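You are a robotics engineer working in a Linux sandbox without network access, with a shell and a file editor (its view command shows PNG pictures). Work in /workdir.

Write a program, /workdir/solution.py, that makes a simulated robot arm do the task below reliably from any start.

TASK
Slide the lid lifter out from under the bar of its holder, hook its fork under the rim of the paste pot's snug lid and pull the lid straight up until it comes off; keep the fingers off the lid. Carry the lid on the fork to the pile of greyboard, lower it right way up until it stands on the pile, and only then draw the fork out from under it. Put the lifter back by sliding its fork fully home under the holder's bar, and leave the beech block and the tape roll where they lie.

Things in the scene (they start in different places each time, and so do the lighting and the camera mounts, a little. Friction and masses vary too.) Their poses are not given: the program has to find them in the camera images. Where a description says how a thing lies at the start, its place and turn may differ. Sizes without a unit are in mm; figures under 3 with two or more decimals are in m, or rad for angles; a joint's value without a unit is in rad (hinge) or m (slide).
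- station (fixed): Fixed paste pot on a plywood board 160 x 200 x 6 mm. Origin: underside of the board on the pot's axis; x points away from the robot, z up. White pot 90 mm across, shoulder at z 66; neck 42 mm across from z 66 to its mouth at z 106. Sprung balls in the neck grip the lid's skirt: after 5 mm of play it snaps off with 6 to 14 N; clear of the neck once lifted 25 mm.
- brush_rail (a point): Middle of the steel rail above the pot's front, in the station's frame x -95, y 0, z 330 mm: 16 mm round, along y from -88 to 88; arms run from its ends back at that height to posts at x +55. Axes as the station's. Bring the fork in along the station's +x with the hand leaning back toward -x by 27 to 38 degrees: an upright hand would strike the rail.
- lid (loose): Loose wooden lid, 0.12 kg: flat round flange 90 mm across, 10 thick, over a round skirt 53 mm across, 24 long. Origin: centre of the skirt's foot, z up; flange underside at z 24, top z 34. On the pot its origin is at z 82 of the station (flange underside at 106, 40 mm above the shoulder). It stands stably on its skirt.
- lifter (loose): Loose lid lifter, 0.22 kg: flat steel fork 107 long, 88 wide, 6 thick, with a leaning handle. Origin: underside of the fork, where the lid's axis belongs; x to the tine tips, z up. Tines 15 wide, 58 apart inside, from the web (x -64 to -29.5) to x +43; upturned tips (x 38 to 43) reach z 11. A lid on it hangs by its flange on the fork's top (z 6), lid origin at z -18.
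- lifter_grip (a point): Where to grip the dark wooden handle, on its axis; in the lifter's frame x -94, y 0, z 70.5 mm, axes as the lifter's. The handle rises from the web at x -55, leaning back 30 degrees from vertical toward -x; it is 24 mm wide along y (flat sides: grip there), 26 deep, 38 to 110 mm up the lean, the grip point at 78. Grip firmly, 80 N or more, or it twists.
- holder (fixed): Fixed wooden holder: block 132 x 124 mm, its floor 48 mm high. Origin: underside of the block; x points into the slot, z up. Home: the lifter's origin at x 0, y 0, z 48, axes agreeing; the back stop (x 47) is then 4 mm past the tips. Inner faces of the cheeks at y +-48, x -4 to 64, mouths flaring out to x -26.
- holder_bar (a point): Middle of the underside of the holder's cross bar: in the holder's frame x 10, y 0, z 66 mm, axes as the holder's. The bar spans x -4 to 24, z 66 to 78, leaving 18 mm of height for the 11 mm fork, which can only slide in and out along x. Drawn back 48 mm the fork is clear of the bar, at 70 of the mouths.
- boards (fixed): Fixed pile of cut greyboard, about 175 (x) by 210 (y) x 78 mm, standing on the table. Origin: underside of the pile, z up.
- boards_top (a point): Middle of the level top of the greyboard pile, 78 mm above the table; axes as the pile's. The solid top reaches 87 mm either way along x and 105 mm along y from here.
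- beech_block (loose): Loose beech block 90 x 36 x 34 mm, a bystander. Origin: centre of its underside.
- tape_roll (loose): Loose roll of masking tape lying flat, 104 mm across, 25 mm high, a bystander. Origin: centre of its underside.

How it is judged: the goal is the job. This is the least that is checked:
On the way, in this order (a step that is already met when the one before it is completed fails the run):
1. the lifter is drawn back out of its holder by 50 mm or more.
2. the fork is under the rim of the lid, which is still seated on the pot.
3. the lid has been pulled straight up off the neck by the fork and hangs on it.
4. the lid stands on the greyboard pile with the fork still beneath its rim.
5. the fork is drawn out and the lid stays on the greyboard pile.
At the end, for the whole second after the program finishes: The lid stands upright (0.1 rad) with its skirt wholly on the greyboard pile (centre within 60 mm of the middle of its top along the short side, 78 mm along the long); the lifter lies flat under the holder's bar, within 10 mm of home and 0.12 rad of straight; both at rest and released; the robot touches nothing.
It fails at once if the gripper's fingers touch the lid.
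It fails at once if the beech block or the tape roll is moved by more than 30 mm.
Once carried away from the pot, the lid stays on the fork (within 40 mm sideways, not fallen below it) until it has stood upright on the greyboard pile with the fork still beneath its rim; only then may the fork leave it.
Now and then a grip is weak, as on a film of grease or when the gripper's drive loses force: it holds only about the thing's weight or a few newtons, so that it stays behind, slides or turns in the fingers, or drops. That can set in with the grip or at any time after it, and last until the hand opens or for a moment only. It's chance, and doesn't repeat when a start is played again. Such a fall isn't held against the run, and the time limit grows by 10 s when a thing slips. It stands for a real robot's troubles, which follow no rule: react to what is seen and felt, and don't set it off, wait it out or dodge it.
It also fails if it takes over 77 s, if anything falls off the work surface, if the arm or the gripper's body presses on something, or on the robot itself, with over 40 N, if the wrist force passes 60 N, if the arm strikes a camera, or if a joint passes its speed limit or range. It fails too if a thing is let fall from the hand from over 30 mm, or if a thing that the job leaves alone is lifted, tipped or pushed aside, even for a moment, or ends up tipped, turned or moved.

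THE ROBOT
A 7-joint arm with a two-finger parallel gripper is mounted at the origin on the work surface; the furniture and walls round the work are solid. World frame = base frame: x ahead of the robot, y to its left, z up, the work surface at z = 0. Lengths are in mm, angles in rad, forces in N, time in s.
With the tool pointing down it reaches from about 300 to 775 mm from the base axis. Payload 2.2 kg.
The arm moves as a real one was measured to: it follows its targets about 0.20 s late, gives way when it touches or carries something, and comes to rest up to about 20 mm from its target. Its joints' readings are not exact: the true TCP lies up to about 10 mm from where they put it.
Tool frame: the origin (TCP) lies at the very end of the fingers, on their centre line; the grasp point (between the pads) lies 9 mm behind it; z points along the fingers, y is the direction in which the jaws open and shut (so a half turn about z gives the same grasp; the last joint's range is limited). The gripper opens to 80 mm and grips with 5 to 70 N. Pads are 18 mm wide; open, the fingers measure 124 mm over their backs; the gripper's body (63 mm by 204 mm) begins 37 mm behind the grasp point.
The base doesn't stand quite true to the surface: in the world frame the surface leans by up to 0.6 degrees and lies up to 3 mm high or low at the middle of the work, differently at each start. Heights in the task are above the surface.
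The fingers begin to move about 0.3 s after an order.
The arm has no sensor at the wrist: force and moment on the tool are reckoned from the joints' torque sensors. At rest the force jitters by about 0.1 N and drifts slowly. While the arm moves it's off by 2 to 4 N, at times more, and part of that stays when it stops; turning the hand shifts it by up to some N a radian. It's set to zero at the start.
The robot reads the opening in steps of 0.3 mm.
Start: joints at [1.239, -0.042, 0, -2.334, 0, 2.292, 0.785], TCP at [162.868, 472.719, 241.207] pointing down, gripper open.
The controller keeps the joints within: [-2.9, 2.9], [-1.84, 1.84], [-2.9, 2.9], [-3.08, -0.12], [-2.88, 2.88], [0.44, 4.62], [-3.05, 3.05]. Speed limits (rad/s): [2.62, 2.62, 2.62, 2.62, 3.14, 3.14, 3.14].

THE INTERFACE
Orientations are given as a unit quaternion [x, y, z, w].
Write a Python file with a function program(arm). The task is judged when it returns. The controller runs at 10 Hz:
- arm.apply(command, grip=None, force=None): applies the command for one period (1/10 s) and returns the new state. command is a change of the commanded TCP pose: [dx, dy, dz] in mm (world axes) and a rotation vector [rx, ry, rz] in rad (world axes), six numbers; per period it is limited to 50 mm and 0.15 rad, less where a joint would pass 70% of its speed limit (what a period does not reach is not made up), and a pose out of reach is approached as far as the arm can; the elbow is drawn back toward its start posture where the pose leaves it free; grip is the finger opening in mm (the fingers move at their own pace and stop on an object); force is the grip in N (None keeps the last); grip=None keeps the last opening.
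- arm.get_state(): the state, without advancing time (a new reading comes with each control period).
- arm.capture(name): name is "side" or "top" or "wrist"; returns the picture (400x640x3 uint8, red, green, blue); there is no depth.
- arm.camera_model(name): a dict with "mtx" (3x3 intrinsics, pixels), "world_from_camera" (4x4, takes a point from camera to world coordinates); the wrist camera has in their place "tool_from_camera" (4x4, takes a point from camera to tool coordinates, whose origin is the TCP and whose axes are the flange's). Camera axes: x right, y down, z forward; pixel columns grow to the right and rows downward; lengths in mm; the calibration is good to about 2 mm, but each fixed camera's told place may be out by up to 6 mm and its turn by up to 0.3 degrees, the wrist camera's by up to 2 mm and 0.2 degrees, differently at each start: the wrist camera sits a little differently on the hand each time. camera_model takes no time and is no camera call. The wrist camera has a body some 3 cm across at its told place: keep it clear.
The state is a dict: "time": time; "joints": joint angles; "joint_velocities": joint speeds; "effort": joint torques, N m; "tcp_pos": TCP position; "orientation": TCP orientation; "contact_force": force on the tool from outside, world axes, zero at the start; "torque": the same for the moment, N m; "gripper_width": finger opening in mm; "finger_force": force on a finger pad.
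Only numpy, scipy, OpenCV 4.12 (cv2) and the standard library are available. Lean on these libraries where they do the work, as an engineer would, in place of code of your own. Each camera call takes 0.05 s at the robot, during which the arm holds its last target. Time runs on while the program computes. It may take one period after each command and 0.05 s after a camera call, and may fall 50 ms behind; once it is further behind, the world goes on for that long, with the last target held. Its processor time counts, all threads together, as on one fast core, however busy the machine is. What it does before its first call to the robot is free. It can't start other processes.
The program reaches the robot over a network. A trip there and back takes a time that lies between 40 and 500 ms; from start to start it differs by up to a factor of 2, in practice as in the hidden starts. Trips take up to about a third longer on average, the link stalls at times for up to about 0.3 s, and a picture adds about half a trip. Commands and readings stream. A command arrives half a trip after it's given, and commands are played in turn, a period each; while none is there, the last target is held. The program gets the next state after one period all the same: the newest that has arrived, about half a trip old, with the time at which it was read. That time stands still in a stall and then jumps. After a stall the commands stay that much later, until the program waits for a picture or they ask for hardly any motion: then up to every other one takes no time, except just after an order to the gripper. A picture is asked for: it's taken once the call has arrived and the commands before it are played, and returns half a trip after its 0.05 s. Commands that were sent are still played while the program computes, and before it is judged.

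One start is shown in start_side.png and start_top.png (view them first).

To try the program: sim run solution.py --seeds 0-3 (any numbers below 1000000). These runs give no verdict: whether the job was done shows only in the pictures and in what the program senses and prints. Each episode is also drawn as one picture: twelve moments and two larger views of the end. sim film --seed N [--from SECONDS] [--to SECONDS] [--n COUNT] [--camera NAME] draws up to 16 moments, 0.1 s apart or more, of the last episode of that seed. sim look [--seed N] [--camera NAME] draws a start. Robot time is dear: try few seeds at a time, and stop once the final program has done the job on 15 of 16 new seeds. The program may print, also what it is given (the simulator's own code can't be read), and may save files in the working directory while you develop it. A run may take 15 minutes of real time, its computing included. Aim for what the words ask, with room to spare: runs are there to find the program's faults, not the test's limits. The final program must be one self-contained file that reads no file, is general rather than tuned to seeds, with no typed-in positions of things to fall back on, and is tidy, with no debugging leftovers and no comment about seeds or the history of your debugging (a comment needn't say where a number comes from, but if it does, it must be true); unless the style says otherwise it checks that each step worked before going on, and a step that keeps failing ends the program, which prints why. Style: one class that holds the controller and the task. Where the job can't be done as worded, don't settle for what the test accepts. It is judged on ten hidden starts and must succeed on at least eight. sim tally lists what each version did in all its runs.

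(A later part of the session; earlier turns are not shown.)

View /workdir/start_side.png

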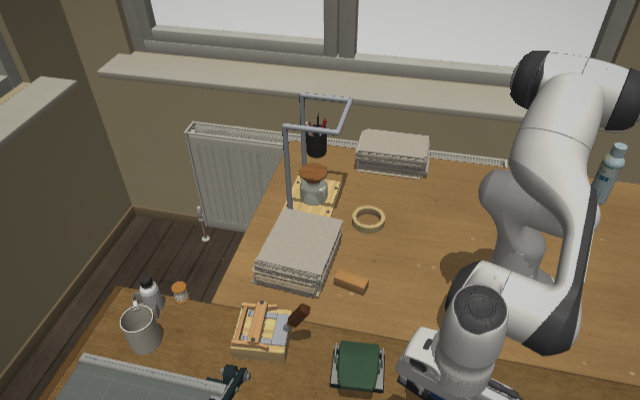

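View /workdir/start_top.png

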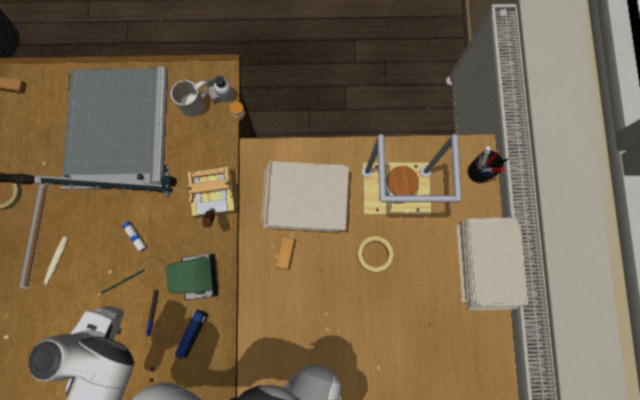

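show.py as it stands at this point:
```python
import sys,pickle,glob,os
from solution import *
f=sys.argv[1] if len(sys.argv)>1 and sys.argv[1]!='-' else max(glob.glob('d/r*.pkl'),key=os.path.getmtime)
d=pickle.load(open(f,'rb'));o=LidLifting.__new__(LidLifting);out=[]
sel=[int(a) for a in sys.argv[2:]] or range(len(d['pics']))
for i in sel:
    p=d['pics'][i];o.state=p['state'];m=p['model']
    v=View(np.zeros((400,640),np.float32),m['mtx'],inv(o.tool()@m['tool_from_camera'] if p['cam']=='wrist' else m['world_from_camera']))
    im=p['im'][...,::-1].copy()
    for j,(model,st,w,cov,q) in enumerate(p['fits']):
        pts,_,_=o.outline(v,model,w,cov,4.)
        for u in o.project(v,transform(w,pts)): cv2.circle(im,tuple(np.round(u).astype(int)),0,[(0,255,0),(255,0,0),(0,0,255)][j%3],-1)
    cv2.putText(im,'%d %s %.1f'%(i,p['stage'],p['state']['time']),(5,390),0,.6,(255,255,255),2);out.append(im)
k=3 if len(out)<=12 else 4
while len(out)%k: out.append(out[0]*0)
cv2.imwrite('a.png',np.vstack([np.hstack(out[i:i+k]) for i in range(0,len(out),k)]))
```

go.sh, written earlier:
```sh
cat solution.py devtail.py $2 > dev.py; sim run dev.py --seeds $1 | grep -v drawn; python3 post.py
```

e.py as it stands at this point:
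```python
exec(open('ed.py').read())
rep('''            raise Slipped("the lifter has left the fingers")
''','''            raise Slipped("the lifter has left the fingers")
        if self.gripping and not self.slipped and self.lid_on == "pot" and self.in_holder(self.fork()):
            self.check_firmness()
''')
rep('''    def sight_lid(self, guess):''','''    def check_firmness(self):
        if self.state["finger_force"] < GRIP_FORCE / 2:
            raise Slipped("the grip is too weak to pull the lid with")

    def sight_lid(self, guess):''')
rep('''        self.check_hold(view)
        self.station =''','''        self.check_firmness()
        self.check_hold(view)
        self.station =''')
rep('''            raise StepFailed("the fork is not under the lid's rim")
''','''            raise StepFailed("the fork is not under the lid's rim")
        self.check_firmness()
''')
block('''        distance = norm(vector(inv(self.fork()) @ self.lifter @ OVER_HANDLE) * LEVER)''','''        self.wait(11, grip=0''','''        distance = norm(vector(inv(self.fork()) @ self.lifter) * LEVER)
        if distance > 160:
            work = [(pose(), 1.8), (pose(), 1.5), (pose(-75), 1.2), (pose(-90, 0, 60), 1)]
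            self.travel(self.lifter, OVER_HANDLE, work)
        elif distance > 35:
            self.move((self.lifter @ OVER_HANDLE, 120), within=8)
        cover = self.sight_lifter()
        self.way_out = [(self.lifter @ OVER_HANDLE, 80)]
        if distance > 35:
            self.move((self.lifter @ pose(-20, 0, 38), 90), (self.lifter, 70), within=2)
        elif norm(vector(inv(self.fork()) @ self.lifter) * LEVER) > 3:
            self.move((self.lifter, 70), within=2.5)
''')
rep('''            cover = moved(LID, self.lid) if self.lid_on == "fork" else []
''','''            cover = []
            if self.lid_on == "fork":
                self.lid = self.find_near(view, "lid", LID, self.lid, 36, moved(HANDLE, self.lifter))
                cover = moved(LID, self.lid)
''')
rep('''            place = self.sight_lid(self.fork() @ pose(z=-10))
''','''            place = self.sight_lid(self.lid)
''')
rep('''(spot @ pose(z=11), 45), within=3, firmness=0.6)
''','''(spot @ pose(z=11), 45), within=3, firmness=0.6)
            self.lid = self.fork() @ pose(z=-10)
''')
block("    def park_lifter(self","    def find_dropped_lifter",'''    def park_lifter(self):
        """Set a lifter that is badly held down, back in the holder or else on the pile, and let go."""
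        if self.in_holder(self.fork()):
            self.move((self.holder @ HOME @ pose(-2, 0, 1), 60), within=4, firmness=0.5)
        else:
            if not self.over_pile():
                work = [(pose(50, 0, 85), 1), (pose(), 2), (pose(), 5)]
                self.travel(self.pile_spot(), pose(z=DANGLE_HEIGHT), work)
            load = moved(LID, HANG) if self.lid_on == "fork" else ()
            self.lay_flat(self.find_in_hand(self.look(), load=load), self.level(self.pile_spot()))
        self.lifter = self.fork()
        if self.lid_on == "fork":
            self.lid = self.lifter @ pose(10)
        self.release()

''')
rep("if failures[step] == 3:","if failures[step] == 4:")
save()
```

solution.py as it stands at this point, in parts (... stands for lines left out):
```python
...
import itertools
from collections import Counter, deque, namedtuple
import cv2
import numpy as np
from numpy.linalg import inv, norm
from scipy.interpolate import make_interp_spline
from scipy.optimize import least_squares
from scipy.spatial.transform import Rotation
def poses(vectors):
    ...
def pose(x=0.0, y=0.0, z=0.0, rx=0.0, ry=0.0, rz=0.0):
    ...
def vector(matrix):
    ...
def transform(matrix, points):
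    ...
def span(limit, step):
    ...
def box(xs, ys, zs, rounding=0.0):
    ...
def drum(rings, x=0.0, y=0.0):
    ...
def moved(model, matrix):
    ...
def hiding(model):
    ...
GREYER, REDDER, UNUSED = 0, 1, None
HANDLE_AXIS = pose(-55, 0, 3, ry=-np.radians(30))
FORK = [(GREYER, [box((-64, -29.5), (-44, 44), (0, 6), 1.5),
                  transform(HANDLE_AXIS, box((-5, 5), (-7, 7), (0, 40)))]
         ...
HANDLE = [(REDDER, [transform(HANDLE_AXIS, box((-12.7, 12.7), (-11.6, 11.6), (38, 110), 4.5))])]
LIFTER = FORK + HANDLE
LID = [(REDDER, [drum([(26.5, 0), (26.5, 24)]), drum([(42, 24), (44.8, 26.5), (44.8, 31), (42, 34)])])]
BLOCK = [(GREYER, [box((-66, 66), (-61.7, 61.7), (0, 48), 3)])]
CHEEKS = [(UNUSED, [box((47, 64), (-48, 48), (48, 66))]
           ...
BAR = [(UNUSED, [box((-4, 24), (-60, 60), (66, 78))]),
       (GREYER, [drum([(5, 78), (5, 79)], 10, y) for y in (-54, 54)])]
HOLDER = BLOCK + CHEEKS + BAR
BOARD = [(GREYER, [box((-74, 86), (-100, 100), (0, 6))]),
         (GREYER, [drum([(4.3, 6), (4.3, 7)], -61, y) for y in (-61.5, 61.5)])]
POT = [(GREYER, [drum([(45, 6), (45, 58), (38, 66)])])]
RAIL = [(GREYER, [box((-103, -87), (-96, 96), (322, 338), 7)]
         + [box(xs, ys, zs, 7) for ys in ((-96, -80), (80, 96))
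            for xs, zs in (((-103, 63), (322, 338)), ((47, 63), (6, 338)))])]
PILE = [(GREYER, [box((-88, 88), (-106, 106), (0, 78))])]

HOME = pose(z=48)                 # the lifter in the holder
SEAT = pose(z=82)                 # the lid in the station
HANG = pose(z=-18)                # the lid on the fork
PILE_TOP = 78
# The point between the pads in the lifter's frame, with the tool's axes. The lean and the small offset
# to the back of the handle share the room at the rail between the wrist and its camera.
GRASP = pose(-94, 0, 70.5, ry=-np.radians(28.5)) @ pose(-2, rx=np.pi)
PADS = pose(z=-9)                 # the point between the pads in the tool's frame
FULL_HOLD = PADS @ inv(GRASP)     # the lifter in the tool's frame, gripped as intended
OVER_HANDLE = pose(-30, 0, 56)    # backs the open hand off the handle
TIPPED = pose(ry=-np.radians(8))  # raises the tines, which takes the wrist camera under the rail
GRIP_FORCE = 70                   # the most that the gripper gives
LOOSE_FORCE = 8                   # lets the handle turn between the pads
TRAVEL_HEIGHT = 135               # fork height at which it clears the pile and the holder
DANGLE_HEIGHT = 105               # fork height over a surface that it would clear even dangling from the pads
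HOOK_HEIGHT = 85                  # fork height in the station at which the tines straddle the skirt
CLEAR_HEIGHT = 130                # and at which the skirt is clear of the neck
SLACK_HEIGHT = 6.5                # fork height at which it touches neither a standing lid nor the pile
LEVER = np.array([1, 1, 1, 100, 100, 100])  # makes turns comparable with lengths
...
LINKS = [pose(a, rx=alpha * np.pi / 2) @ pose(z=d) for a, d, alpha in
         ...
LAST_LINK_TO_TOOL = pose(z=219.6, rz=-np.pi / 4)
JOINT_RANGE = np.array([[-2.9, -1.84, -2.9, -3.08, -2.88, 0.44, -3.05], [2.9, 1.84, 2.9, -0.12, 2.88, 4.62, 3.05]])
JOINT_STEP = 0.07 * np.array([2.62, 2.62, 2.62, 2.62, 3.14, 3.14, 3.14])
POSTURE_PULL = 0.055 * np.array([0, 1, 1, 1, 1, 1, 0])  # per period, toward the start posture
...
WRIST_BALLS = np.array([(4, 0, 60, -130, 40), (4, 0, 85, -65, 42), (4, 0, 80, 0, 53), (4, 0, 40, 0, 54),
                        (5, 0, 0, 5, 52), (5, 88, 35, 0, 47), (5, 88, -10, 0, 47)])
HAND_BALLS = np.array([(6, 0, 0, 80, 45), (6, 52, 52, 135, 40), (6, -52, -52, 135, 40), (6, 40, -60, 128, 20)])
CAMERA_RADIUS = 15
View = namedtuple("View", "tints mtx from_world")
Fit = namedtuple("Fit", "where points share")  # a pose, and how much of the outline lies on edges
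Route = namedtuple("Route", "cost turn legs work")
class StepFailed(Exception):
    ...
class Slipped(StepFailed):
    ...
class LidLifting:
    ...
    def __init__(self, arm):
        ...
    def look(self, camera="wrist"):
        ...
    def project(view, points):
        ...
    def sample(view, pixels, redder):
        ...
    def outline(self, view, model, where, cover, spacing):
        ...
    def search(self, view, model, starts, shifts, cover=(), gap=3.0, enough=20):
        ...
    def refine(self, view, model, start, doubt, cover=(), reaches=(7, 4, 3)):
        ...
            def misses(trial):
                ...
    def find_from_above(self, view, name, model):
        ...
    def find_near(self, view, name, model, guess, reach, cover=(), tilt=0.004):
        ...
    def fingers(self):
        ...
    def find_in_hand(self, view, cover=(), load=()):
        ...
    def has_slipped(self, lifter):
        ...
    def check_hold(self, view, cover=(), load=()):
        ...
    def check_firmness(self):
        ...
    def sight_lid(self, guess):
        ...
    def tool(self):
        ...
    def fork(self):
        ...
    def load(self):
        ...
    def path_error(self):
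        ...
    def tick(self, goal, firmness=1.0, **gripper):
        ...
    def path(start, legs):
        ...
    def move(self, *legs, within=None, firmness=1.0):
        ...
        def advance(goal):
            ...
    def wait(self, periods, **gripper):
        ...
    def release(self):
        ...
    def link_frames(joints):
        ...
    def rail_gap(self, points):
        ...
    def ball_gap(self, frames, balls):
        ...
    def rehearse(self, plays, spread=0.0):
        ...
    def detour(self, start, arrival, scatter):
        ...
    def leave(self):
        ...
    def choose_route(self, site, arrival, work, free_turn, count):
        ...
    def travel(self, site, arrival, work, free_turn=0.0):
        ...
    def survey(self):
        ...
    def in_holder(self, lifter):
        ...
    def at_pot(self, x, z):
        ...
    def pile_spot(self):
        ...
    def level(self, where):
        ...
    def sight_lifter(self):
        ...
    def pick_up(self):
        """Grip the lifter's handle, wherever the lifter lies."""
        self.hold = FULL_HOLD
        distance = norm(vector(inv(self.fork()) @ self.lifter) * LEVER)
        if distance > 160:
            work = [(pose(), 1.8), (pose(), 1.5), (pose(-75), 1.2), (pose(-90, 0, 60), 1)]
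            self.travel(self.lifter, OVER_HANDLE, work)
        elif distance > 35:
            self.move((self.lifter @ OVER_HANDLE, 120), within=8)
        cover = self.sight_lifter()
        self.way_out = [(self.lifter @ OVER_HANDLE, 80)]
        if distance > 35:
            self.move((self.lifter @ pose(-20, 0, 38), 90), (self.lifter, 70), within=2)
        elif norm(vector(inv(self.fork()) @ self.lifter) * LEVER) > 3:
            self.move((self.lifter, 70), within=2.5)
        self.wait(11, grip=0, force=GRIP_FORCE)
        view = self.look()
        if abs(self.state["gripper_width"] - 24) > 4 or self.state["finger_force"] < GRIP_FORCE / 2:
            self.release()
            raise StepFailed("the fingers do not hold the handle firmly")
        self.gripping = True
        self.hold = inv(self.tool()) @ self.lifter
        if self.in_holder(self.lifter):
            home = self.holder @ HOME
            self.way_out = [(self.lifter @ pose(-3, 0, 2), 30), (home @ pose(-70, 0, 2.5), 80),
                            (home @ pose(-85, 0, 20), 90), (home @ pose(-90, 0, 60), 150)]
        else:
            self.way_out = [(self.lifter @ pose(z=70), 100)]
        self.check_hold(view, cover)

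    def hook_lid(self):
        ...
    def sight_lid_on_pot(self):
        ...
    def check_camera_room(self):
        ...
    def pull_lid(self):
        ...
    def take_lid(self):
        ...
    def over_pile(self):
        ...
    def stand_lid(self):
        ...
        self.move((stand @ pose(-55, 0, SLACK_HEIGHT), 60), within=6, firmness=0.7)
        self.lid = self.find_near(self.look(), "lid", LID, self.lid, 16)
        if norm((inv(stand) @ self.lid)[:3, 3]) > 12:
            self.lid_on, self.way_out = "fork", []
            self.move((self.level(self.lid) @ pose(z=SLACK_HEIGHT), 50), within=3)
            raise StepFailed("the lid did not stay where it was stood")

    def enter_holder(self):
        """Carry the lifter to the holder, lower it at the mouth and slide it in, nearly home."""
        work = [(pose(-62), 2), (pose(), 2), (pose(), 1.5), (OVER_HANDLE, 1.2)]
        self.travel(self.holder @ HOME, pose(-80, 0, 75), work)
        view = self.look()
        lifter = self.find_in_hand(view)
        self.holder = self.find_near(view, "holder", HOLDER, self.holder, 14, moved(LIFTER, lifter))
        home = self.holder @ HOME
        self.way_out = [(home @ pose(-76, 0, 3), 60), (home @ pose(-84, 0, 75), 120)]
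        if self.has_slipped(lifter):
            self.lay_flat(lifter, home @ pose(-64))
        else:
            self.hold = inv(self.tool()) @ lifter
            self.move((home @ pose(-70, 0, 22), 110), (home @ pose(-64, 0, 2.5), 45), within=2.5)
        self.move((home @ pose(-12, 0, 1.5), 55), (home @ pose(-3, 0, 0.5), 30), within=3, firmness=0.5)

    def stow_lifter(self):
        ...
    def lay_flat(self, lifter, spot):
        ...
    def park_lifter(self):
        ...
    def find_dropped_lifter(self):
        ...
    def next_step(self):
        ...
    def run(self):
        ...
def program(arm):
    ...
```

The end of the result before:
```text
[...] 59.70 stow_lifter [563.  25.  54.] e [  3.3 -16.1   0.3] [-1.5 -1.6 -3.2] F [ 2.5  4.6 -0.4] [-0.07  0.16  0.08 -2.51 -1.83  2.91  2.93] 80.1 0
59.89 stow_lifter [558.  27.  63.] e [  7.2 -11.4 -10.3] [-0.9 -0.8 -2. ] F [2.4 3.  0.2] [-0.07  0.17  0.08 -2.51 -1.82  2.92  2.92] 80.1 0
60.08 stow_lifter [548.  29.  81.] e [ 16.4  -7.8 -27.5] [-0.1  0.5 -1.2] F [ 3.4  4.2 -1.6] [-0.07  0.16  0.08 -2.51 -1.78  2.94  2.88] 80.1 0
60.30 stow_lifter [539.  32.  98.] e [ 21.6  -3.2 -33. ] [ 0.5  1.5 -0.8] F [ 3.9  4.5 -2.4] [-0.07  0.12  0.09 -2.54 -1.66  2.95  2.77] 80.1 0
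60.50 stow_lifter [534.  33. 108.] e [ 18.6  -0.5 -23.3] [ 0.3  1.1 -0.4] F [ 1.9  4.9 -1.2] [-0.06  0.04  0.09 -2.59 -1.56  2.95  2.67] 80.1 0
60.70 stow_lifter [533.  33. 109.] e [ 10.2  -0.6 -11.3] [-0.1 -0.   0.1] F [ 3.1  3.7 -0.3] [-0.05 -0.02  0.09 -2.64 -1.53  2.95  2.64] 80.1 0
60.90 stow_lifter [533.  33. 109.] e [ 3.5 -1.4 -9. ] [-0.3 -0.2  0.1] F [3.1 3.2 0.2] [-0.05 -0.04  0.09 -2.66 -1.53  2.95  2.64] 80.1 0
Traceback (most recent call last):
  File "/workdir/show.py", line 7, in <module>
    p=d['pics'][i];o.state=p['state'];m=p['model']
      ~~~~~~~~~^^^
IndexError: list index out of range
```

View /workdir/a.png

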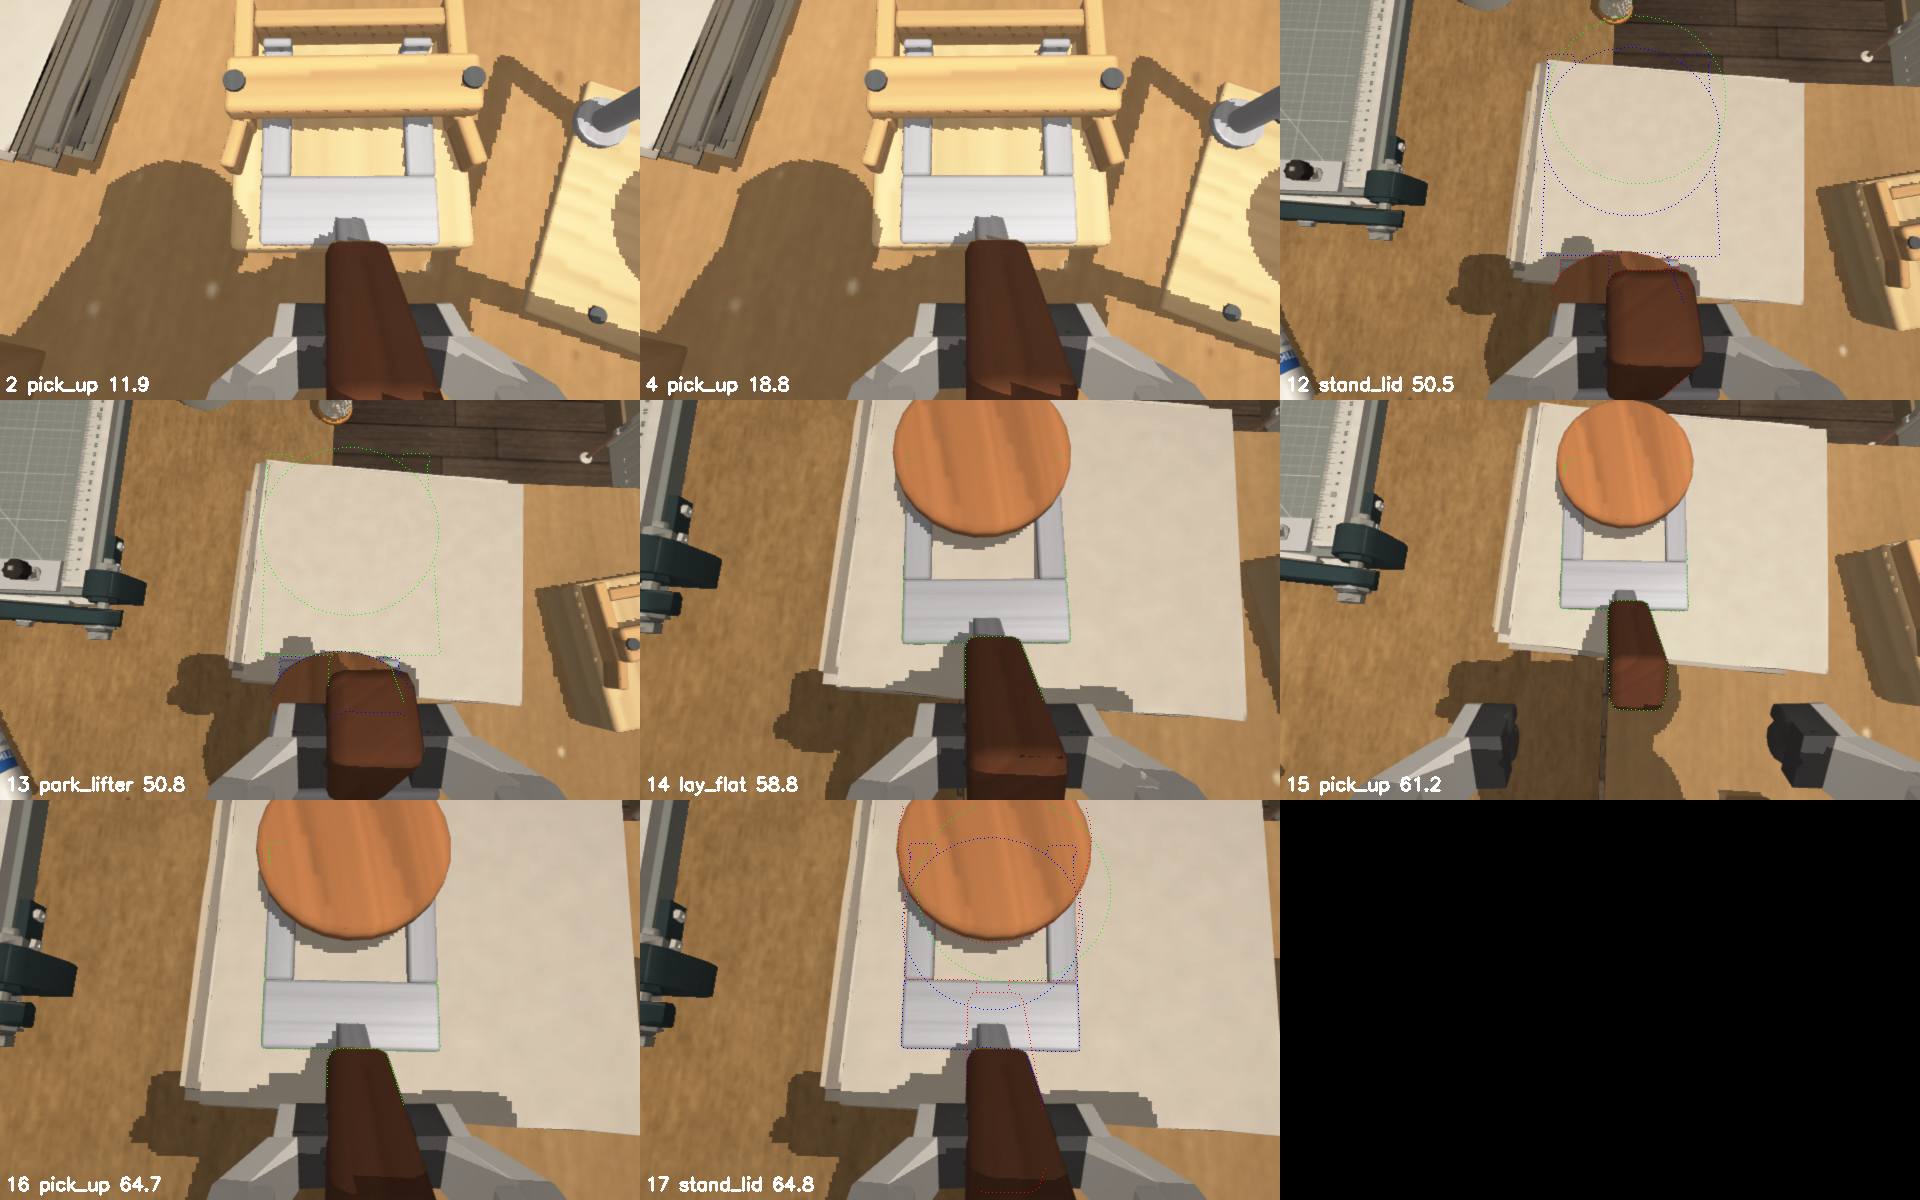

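```bash
cd /workdir && python3 show.py d/redd613.pkl -6 -5 -4 -3 -2 -1; python3 - <<'E'
import cv2,pickle,numpy as np
P=pickle.load(open('d/redd613.pkl','rb'))['pics']
a=cv2.imread('a.png');b=cv2.resize(P[-5]['im'][:200,160:544,::-1],(1920,1000),interpolation=cv2.INTER_CUBIC)
cv2.imwrite('a.png',np.vstack([a,b]))
E
```

View /workdir/a.png

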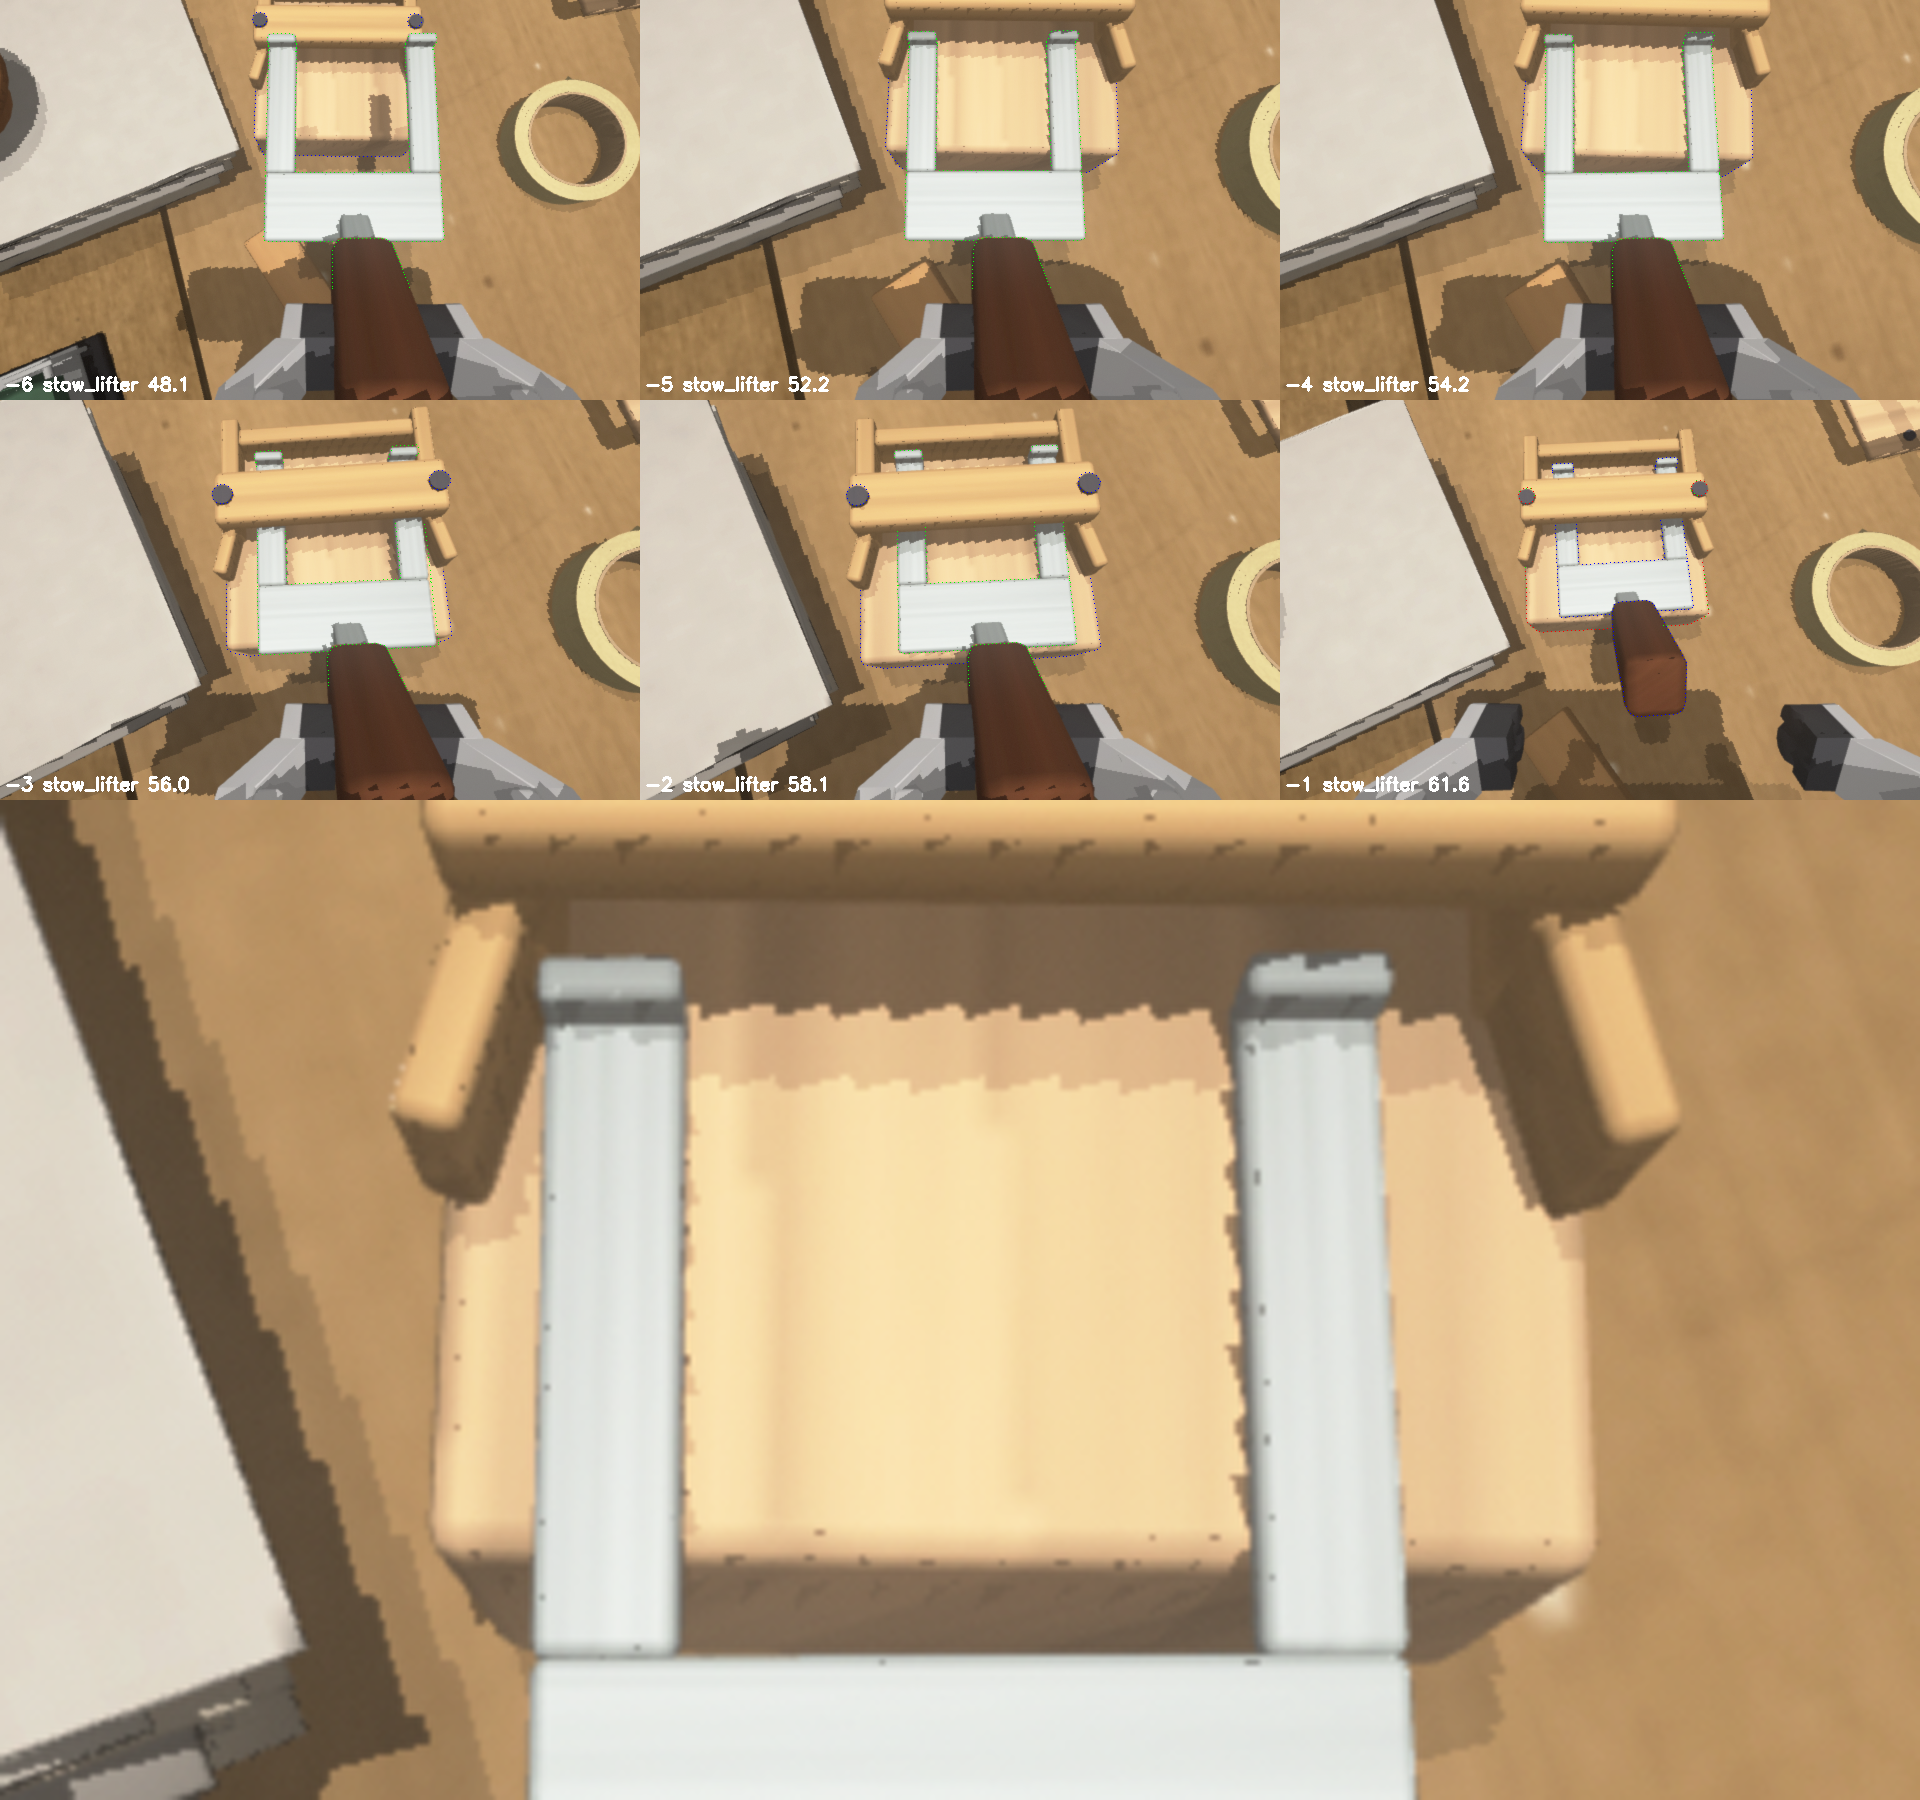

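```bash
cd /workdir && cat > e.py <<'E'
exec(open('ed.py').read())
block("    def enter_holder(self","        self.release()\n        self.move((self.target @ self.hold @ OVER_HANDLE, 110), within=8)\n        self.sight_lifter()",'''    def bring_to_mouth(self):
        """Carry the lifter to the holder and lower its tips into the mouth."""
        work = [(MOUTH, 2.5), (pose(), 2), (pose(), 1.5), (OVER_HANDLE, 1.2)]
        self.travel(self.holder @ HOME, pose(-80, 0, 75), work)
        view = self.look()
        lifter = self.find_in_hand(view)
        self.holder = self.find_near(view, "holder", HOLDER, self.holder, 14, moved(LIFTER, lifter))
        mouth = self.holder @ HOME @ MOUTH
        self.way_out = [(mouth @ pose(-12), 60), (mouth @ pose(-20, 0, 72), 120)]
        if self.has_slipped(lifter):
            self.lay_flat(lifter, mouth @ pose(z=-MOUTH[2, 3]))
        else:
            self.hold = inv(self.tool()) @ lifter
            self.move((mouth @ pose(-6, 0, 20), 110), (mouth, 45), within=4.5)

    def stow_lifter(self):
        """Slide the fork home under the holder's bar, let go and check how it lies."""
        if norm((inv(self.holder @ HOME) @ self.fork())[:3, 3]) > 85:
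            self.bring_to_mouth()
        for _ in range(4):
            view = self.look()
            self.lifter = self.find_in_hand(view, moved(BAR, self.holder))
            self.hold = inv(self.tool()) @ self.lifter
            self.holder = self.find_near(view, "holder", HOLDER, self.holder, 14, moved(LIFTER, self.lifter))
            home = self.holder @ HOME
            place = (inv(home) @ self.lifter)[:3, 3]
            if norm(place / [5, 7, 7]) < 1:
                break
            legs = [(home @ pose(-1, 0, 1), 35)]
            if place[0] < -30:
                if norm((place - MOUTH[:3, 3]) / [6, 1.5, 2]) > 1:
                    self.move((home @ MOUTH, 50), within=2)
                legs[:0] = [(home @ pose(22) @ MOUTH, 40), (home @ pose(-12, 0, 1.5), 60)]
            self.move(*legs, within=3.5, firmness=0.7)
        else:
            raise StepFailed("the fork does not go home into the holder")
''')
rep('''SEAT = pose(z=82)  ''','''MOUTH = pose(-64, 0, 2.5)         # the lifter, from home, lined up to slide in
SEAT = pose(z=82)  ''')
rep('''            self.move((self.holder @ HOME @ pose(-2, 0, 1), 60), within=4, firmness=0.5)
''','''            home = self.holder @ HOME
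            drawn_back = (inv(home) @ self.target @ self.hold)[0, 3]
            self.move((home @ pose(drawn_back, 0, 2), 60), (home @ pose(-2, 0, 1), 50), within=4, firmness=0.7)
''')
rep("(spot @ pose(z=11), 45), within=3, firmness=0.6)\n            self.lid = self.fork() @ pose(z=-10)","(spot @ pose(z=7.5), 45), within=3.5, firmness=0.6)\n            self.lid = self.fork() @ pose(z=-8)")
save()
E
python3 e.py; sh go.sh 13,14,15; for f in $(ls -t d/*.txt|head -3); do echo; grep -A70 STAND_ $f | cut -c1-165 | grep -v rehearse; done
```

```text
seed 13: ran (56.29 s, 1.62 s of it while the program computed)
  peaks (forces smoothed over 0.04 s; joint_speed as a share of its limit): {'wrist_N': 8.9, 'joint_speed': 0.7}
  printed:
    d/rdae0a6
    The lid stands on the pile and the lifter is home.
seed 14: ran (58.43 s, 2.28 s of it while the program computed)
  peaks (forces smoothed over 0.04 s; joint_speed as a share of its limit): {'wrist_N': 11.19, 'joint_speed': 0.7}
  printed:
    d/r4d3707
    The lid stands on the pile and the lifter is home.
seed 15: ran (54.93 s, 2.17 s of it while the program computed)
  peaks (forces smoothed over 0.04 s; joint_speed as a share of its limit): {'wrist_N': 9.35, 'joint_speed': 0.5}
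  printed:
    d/r6be66c
    The lid stands on the pile and the lifter is home.
3 run
d/r4d3707 arm 35 (hook_lid sph 3 q5 0.50) link7 15 cam 7.5 (pull_lid 29.7) max|q3| 2.34 limit 0.10
d/r6be66c arm 42 (pull_lid sph 7 q5 0.33) link7 16 cam 6.6 (pull_lid 28.8) max|q3| 2.19 limit 0.16
d/rdae0a6 arm 40 (pull_lid sph 7 q5 -0.10) link7 16 cam 6.2 (pull_lid 24.4) max|q3| 2.49 limit 0.08

 29.5 STAND_LID
 31.3   moved err [19.3 1.9 6.2 | -0.003 -0.066 0.004] F [-0.  -3.   0.2] q [-0.6   1.8   0.2   2.85]
 35.8   moved err [-5.6 1.4 2.6 | -0.009 0.019 0.020] F [ 0.8 -0.8 -0.2] q [-0.23 -0.73  0.44  2.81]
 36.1    lid [574.1 -111.6 170.5 | -0.020 0.004 0.347] d [3.2 -3.8 0.1 | -0.001 -0.003 0.007] q 1.00 in fork [-0.8 -1.3 -18.5 | -0.009 0.016 0.025] z/st 168.0
 36.1    hold [0.3 -2.0 -0.8 | -0.010 -0.018 0.006] q 0.85
 38.9   moved err [2.7 -3.6 3.5 | -0.007 -0.001 -0.005] F [-0.3 -1.3  1.1] q [ 0.12 -0.36  1.34  2.85]
 39.3    lid [578.4 -112.6 79.8 | -0.022 -0.012 0.310] d [-2.5 -0.4 -4.1 | 0.004 -0.001 -0.002] q 1.00 in fork [-1.9 -2.2 -9.3 | -0.002 0.002 -0.002] z/st 77.2
 39.3    hold [0.3 -2.0 -0.6 | -0.009 -0.015 0.007] q 0.95
 40.0   moved err [0.3 1.0 1.0 | 0.002 -0.004 -0.003] F [ 0.3 -1.   2.9] q [ 0.13 -0.24  1.36  2.85]
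 40.1    lid [578.3 -112.6 79.9 | -0.019 -0.012 0.319] d [-0.0 0.1 0.1 | 0.003 -0.001 0.009] q 1.00 in fork [0.2 -0.6 -6.8 | -0.005 0.005 0.007] z/st 77.3
 40.1    hold [0.2 -1.9 -0.5 | -0.008 -0.014 0.006] q 0.96
 41.8   moved err [5.4 -0.7 -1.3 | -0.000 0.005 -0.005] F [ 0.7 -1.1  0.9] q [ 0.04 -0.14  1.36  2.85]
 42.0    lid [578.8 -115.5 79.8 | -0.018 -0.012 0.321] d [-0.5 -2.9 -0.1 | 0.000 -0.001 0.003] q 1.00 in fork [49.2 -3.1 -7.0 | -0.001 -0.001 0.008] z/st 77.2
 42.0 STOW_LIFTER
 43.5   moved err [11.5 -2.8 -15.3 | -0.007 -0.004 0.015] F [-0.3 -0.7  1.1] q [-0.18 -0.13  1.14  2.79]
 45.7   moved err [-0.5 4.7 2.1 | 0.005 0.006 0.016] F [ 0.6 -2.4  1. ] q [ 0.   -0.15  1.09  2.87]
 45.8    hold [0.3 -1.8 -1.0 | -0.007 -0.015 0.007] q 0.90
 45.8    holder [589.7 -305.6 1.6 | -0.006 -0.013 -0.090] d [-0.4 -2.0 -1.1 | 0.000 -0.001 -0.006] q 1.00 in fork  
 47.4   moved err [-0.1 -0.6 4.2 | 0.002 0.002 0.005] F [-1.5 -2.3  0.1] q [ 0.25 -0.04  1.53  2.92]
 47.6    hold [0.3 -1.8 -1.0 | -0.007 -0.016 0.007] q 0.92
 47.6    holder [589.2 -303.5 2.8 | -0.007 -0.012 -0.088] d [-0.7 2.0 1.2 | -0.000 0.001 0.002] q 1.00 in fork  
 48.7   moved err [1.0 -0.9 1.4 | -0.000 -0.002 0.002] F [-0.8 -2.1  0.1] q [ 0.25 -0.01  1.56  2.93]
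 50.9   moved err [-2.3 0.5 0.1 | -0.005 -0.002 0.002] F [-1.3 -3.5  0.3] q [0.36 0.06 1.41 2.97]
 51.1    hold [-0.2 -1.5 -0.7 | -0.004 -0.011 0.007] q 0.89
 51.1    holder [589.7 -303.9 2.7 | -0.007 -0.018 -0.089] d [0.5 -0.3 -0.0 | -0.001 -0.006 -0.001] q 0.76 in fork  
 53.3   moved err [3.9 0.3 -6.3 | -0.008 -0.004 -0.007] F [-1.2 -1.5  3.7] q [0.18 0.12 1.19 2.96]
 53.4    holder [588.5 -304.6 2.3 | -0.008 -0.020 -0.090] d [-1.1 -0.8 -0.4 | -0.000 -0.002 -0.001] q 0.99 in fork  
 53.4    lifter [585.0 -303.7 50.1 | -0.009 -0.007 -0.086] d [0.4 -0.6 -1.2 | 0.000 0.014 -0.002] q 0.89 in fork  
 53.4    holder [588.4 -305.0 1.3 | -0.009 -0.008 -0.090] d [-0.1 -0.4 -1.0 | -0.000 -0.001 -0.001] q 0.91 in fork  
 53.4 END True

 30.1 STAND_LID
 31.9   moved err [40.3 0.5 8.5 | 0.003 -0.104 0.007] F [ 0.2  2.2 -6.2] q [-0.48 -1.17  0.26  3.22]
 37.0   moved err [2.1 5.4 2.6 | 0.024 -0.009 0.006] F [ 1.4  3.  -4.7] q [-0.07  1.08 -0.56  2.92]
 37.3    lid [603.3 221.5 167.8 | 0.013 -0.025 0.016] d [2.3 -1.6 -2.8 | -0.001 -0.001 -0.005] q 1.00 in fork [1.4 1.7 -18.9 | -0.003 -0.008 0.001] z/st 166.8
 37.3    hold [-0.9 0.5 -0.1 | -0.001 -0.009 -0.004] q 0.98
 40.1   moved err [3.2 0.9 0.7 | -0.004 -0.004 -0.004] F [ 1.4  0.7 -3.1] q [ 0.23  0.28 -1.36  2.91]
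 40.3    lid [601.3 219.1 82.2 | -0.013 -0.021 0.004] d [-1.9 2.0 1.0 | 0.003 -0.001 -0.005] q 1.00 in fork [-1.9 1.9 -6.3 | 0.004 -0.001 -0.006] z/st 81.2
 40.3    hold [-0.7 0.4 -0.1 | -0.002 -0.008 -0.006] q 0.99
 42.0   moved err [5.7 -1.0 1.0 | -0.005 -0.001 -0.005] F [ 0.   0.7 -3.3] q [ 0.12  0.12 -1.42  2.94]
 42.2    lid [601.2 219.7 81.9 | -0.012 -0.022 0.012] d [-0.1 0.6 -0.2 | 0.001 -0.000 0.007] q 1.00 in fork [49.4 2.5 -7.9 | 0.006 -0.002 0.002] z/st 81.0
 42.2 STOW_LIFTER
 43.7   moved err [10.0 5.6 -13.2 | 0.021 0.000 -0.006] F [ 0.8  0.8 -4.2] q [-0.11  0.09 -1.23  2.94]
 48.1   moved err [-4.8 4.9 0.1 | -0.002 0.013 0.002] F [ 0.1  1.5 -4.7] q [-0.39 -1.68 -0.01  2.97]
 48.4    hold [-0.4 -0.0 -0.8 | -0.006 -0.010 -0.006] q 0.90
 48.4    holder [613.5 -265.8 4.3 | -0.009 -0.018 0.137] d [1.6 -2.9 1.1 | -0.001 -0.002 0.001] q 0.98 in fork  
 50.0   moved err [-0.1 0.6 3.8 | 0.005 -0.003 0.003] F [ 1.4  1.1 -4.5] q [-0.51 -2.15  0.03  3.13]
 50.2    hold [-0.2 0.1 -0.8 | -0.005 -0.012 -0.006] q 0.92
 50.2    holder [611.3 -264.2 5.6 | -0.009 -0.018 0.134] d [-2.0 1.9 1.3 | -0.000 0.000 -0.002] q 0.98 in fork  
 51.6   moved err [1.4 -0.9 -0.4 | 0.005 -0.006 0.003] F [ 1.4  0.4 -5. ] q [-0.51 -2.16  0.09  3.15]
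 54.3   moved err [-2.8 -1.1 0.3 | -0.001 -0.005 -0.007] F [-0.3  1.4 -4.2] q [-0.53 -2.33  0.12  3.13]
 54.5    hold [-0.8 0.3 -0.4 | -0.003 -0.008 -0.005] q 0.85
 54.5    holder [611.2 -264.0 4.5 | -0.010 -0.025 0.136] d [-0.1 0.3 -1.1 | -0.001 -0.007 0.002] q 0.71 in fork  
 56.6   moved err [2.6 -1.9 -2.5 | 0.004 -0.007 -0.004] F [ 1.1  0.9 -1.7] q [-0.43 -2.04  0.06  3.03]
 56.9    holder [610.4 -263.5 4.1 | -0.011 -0.026 0.139] d [-0.7 0.6 -0.3 | -0.001 -0.002 0.003] q 1.00 in fork  
 56.9    lifter [607.5 -263.9 52.2 | -0.012 -0.016 0.131] d [1.1 0.4 -2.2 | -0.003 0.012 -0.000] q 0.90 in fork  
 56.9    holder [610.3 -263.5 3.5 | -0.012 -0.017 0.139] d [-0.1 -0.0 -0.7 | -0.000 -0.001 0.000] q 1.00 in fork  
 56.9 END True

 27.4 STAND_LID
 29.1   moved err [36.1 0.8 11.1 | 0.004 -0.090 0.003] F [ 1.3  3.7 -3. ] q [-0.38 -1.81 -0.27  3.16]
 33.7   moved err [-5.1 -0.2 0.9 | 0.020 0.019 0.005] F [ 2.   2.7 -4.4] q [-0.04  0.66 -0.6   2.81]
 33.9    lid [575.0 276.4 173.3 | 0.020 0.004 0.014] d [2.4 2.3 2.4 | -0.001 -0.002 0.002] q 1.00 in fork [1.5 -0.4 -18.5 | 0.003 0.012 -0.001] z/st 175.8
 33.9    hold [-0.9 0.8 0.2 | -0.003 -0.011 0.019] q 0.98
 36.7   moved err [1.9 1.2 2.8 | -0.001 -0.005 -0.004] F [ 3.1  3.3 -3.2] q [ 0.22  0.13 -1.22  2.88]
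 37.0    lid [580.8 273.8 84.6 | 0.000 -0.016 0.005] d [-0.3 -1.5 -0.9 | 0.001 -0.001 0.004] q 1.00 in fork [-0.2 -1.3 -7.5 | 0.001 -0.001 0.003] z/st 87.0
 37.0    hold [-0.9 0.8 0.2 | -0.004 -0.009 0.019] q 0.98
 39.1   moved err [5.3 -0.6 -0.1 | -0.000 -0.000 0.001] F [ 3.5  3.  -2.6] q [ 0.13  0.01 -1.29  2.9 ]
 39.4    lid [579.0 276.9 84.1 | 0.001 -0.016 0.026] d [-1.8 3.1 -0.5 | 0.001 0.000 0.020] q 1.00 in fork [51.7 3.3 -6.1 | 0.002 -0.006 0.021] z/st 86.5
 39.4 STOW_LIFTER
 40.9   moved err [14.0 4.1 -28.9 | 0.024 0.004 -0.003] F [ 2.2  5.1 -3.5] q [-0.03  0.01 -1.23  2.88]
 44.9   moved err [-3.0 -0.9 3.6 | -0.003 0.033 0.038] F [ 2.4  4.7 -2.7] q [-0.34  0.32 -0.73  3.04]
 45.1    hold [-0.7 0.8 -0.2 | -0.004 -0.011 0.018] q 0.95
 45.1    holder [565.6 25.1 3.2 | 0.000 -0.013 -0.290] d [3.6 -1.7 -1.9 | -0.000 0.000 -0.003] q 0.84 in fork  
 47.4   moved err [-1.8 0.4 3.8 | -0.001 -0.000 -0.003] F [ 3.1  2.9 -2.2] q [-0.48  1.65 -0.76  3.45]
 47.6    hold [-0.9 1.0 0.0 | -0.002 -0.009 0.018] q 0.95
 47.6    holder [560.3 28.3 3.4 | 0.000 -0.012 -0.284] d [-6.0 1.5 0.3 | -0.000 0.001 0.006] q 0.90 in fork  
 49.2   moved err [1.4 -0.0 0.6 | -0.002 -0.008 -0.001] F [ 3.3  2.4 -1.8] q [-0.48  1.69 -0.64  3.47]
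 52.2   moved err [-3.0 0.8 -0.6 | 0.003 -0.002 0.003] F [ 0.9  5.4 -3.1] q [-0.42  1.96 -0.58  3.42]
 52.4    hold [-1.3 1.1 0.1 | -0.000 -0.006 0.019] q 0.93
 52.4    holder [560.3 27.2 3.0 | -0.001 -0.018 -0.288] d [0.3 -1.0 -0.4 | -0.001 -0.006 -0.003] q 0.76 in fork  
 54.5   moved err [-2.3 4.2 1.9 | 0.009 -0.000 0.002] F [ 3.2  5.9 -0.6] q [-0.28  1.18 -0.51  3.22]
 54.8    holder [559.9 27.0 4.1 | -0.001 -0.020 -0.288] d [-0.2 -0.3 1.1 | 0.000 -0.002 -0.000] q 0.94 in fork  
 54.8    lifter [558.2 27.8 51.8 | 0.004 -0.007 -0.290] d [0.9 -0.7 -1.2 | -0.002 0.013 -0.009] q 0.93 in fork  
 54.8    holder [559.8 27.1 3.3 | 0.004 -0.008 -0.288] d [-0.2 0.1 -0.8 | -0.000 -0.001 -0.000] q 0.97 in fork  
 54.8 END True
```

```bash
cd /workdir && sed -i 's/legs = \[(home @ pose(-1, 0, 1), 35)\]/legs = [(home @ pose(1, 0, 1), 35)]/' solution.py && cat > wD.py <<'E'

def _meddle(s,k):
    st=s.__dict__.setdefault('w',dict(n=0))
    if s.o.stage=='hook_lid' or st['n']: st['n']+=1
    n=st['n']
    if n==22: s.o.say('WEAK'); k=dict(k,force=5)
    if n==30: k=dict(k,grip=27)
    if n==35: k=dict(k,grip=0,force=70)
    return k
Spy.meddle=_meddle
E
sh go.sh 14,16 wD.py; for f in $(ls -t d/*.txt|head -2); do echo; grep -A22 WEAK $f | cut -c1-165 | grep -v rehearse; done
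```

```text
seed 14: ran (36.98 s, 5.92 s of it while the program computed)
  peaks (forces smoothed over 0.04 s; joint_speed as a share of its limit): {'wrist_N': 3.26, 'joint_speed': 0.7}
  printed:
    d/r0ce28f
    take_lid: the lifter has left the fingers; trying again.
    find_dropped_lifter: the dropped lifter is not seen where it should be; trying again.
    find_dropped_lifter: the dropped lifter is not seen where it should be; trying again.
    find_dropped_lifter: the dropped lifter is not seen where it should be; trying again.
    pick_up: the lifter is not seen where it should be; trying again.
    pick_up: the lifter is not seen where it should be; trying again.
    pick_up: the lifter is not seen where it should be; trying again.
    Gave up at pick_up: the lifter is not seen where it should be.
seed 16: ran (67.12 s, 3.08 s of it while the program computed)
  peaks (forces smoothed over 0.04 s; joint_speed as a share of its limit): {'wrist_N': 9.15, 'joint_speed': 0.71}
  printed:
    d/re0973b
    take_lid: the lifter has left the fingers; trying again.
    The lid stands on the pile and the lifter is home.
2 run
d/r0ce28f arm 46 (pick_up sph 3 q5 -0.04) link7 93 cam 58.9 (pick_up 5.2) max|q3| 2.34 limit 0.16
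d/re0973b arm 37 (hook_lid sph 3 q5 0.83) link7 16 cam 7.0 (pull_lid 37.2) max|q3| 2.62 limit 0.14

 12.2 WEAK
 14.1   moved err [-0.6 3.1 3.8 | -0.001 -0.004 0.006] F [-3.   1.4 -1.4] q [-0.01 -0.73  1.04  3.03]
 14.4   moved err [2.7 6.2 -5.2 | -0.016 0.014 0.016] F [-4.   2.6 -2.2] q [ 0.02 -0.67  1.04  3.03]
 14.4 !! hook_lid Slipped('the lifter has left the fingers')
 14.4 FIND_DROPPED_LIFTER
 16.8   moved err [6.4 1.8 1.6 | 0.002 -0.004 -0.004] F [-2.9  1.3 -0.5] q [-0.03 -0.35  1.04  3.02]
 17.2    dropped lifter [479.2 -203.6 9.2 | -0.008 -0.001 0.170] d [-0.8 1.1 1.2 | -0.008 -0.001 0.025] q 0.93 in fork  
 17.2 PICK_UP
 19.4   moved err [-0.4 0.6 6.1 | 0.007 -0.004 -0.002] F [-3.1  2.3 -1. ] q [-0.03 -0.35  1.4   2.84]
 19.5    lifter [477.8 -202.7 6.4 | -0.019 -0.001 0.179] d [-1.2 1.2 -2.8 | -0.011 0.001 0.009] q 0.94 in fork  
 22.1   moved err [-0.1 0.5 1.4 | 0.005 -0.004 0.004] F [-4.7  1.4 -0.1] q [ 0.23 -0.15  1.78  2.82]
 23.4    hold [0.7 -0.5 -0.7 | -0.004 -0.010 0.003] q 0.94
 23.4 HOOK_LID
 24.5   moved err [6.7 -5.4 -24.1 | -0.001 0.001 0.005] F [-3.   1.  -4.3] q [ 0.1  -0.1   1.53  2.85]
 28.8   moved err [-1.0 -2.0 -3.8 | -0.005 0.002 0.007] F [-2.2  2.7 -3.4] q [0.01 0.27 1.15 3.11]
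 29.0    hold [0.5 -0.4 -0.4 | -0.004 -0.013 0.002] q 0.92
 29.0    pot [661.0 -229.4 10.7 | -0.017 -0.009 -0.072] d [0.7 -5.9 5.6 | -0.010 0.003 0.006] q 0.74 in fork  
 30.7   moved err [-1.7 0.3 -0.4 | -0.001 -0.002 0.007] F [-2.6  0.8 -3.4] q [0.21 0.19 1.24 3.15]
 30.8    lid [659.1 -227.6 92.3 | -0.017 -0.010 -0.071] d [-1.2 0.3 -0.4 | -0.000 -0.000 0.000] q 1.00 in fork [57.2 0.3 -2.1 | 0.002 0.000 0.092] z/st 81.6

 14.8 WEAK
 17.1   moved err [-64.1 -57.3 -7.1 | -0.012 0.010 -0.333] F [0. 1. 0.] q [-0.67 -0.85 -0.02  2.55]
 17.1 !! hook_lid Slipped('the lifter has left the fingers')
 17.1 FIND_DROPPED_LIFTER
 18.9   moved err [0.4 -6.9 -1.0 | 0.003 0.006 0.017] F [-0.1  1.3 -0.1] q [-0.63 -0.6   0.2   2.35]
 19.3 !! find_dropped_lifter StepFailed('the dropped lifter is not seen where it should be')
 19.3 FIND_DROPPED_LIFTER
 22.1   moved err [-0.1 -4.7 -3.6 | 0.010 0.014 -0.002] F [ 0.1  1.  -1.1] q [-0.65 -0.43  0.3   2.3 ]
 22.4 !! find_dropped_lifter StepFailed('the dropped lifter is not seen where it should be')
 22.4 FIND_DROPPED_LIFTER
 25.1   moved err [2.4 -3.4 1.4 | 0.008 -0.007 -0.003] F [ 0.3  2.4 -1.2] q [-0.71 -0.34  0.35  2.25]
 25.3 !! find_dropped_lifter StepFailed('the dropped lifter is not seen where it should be')
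 25.3 FIND_DROPPED_LIFTER
 28.0   moved err [3.4 -3.0 3.1 | 0.004 -0.012 -0.004] F [-1.2  0.9 -0.8] q [-0.78 -0.29  0.37  2.19]
 28.2    dropped lifter [341.4 -230.1 -2.5 | -0.000 0.000 0.234] d [-1.7 -2.5 -6.5 | -0.000 0.000 0.015] q 0.45 in fork  
 28.2 PICK_UP
 32.7   moved err [5.0 -1.7 4.5 | -0.004 0.002 0.003] F [-0.1  1.5 -1.3] q [-0.19 -0.52  1.1   2.74]
 32.9 !! pick_up StepFailed('the lifter is not seen where it should be')
 32.9 PICK_UP
 33.6   moved err [0.7 -1.2 0.5 | -0.009 0.009 0.004] F [ 0.4  0.  -3.4] q [-0.18 -0.46  1.13  2.74]
 33.8 !! pick_up StepFailed('the lifter is not seen where it should be')
```

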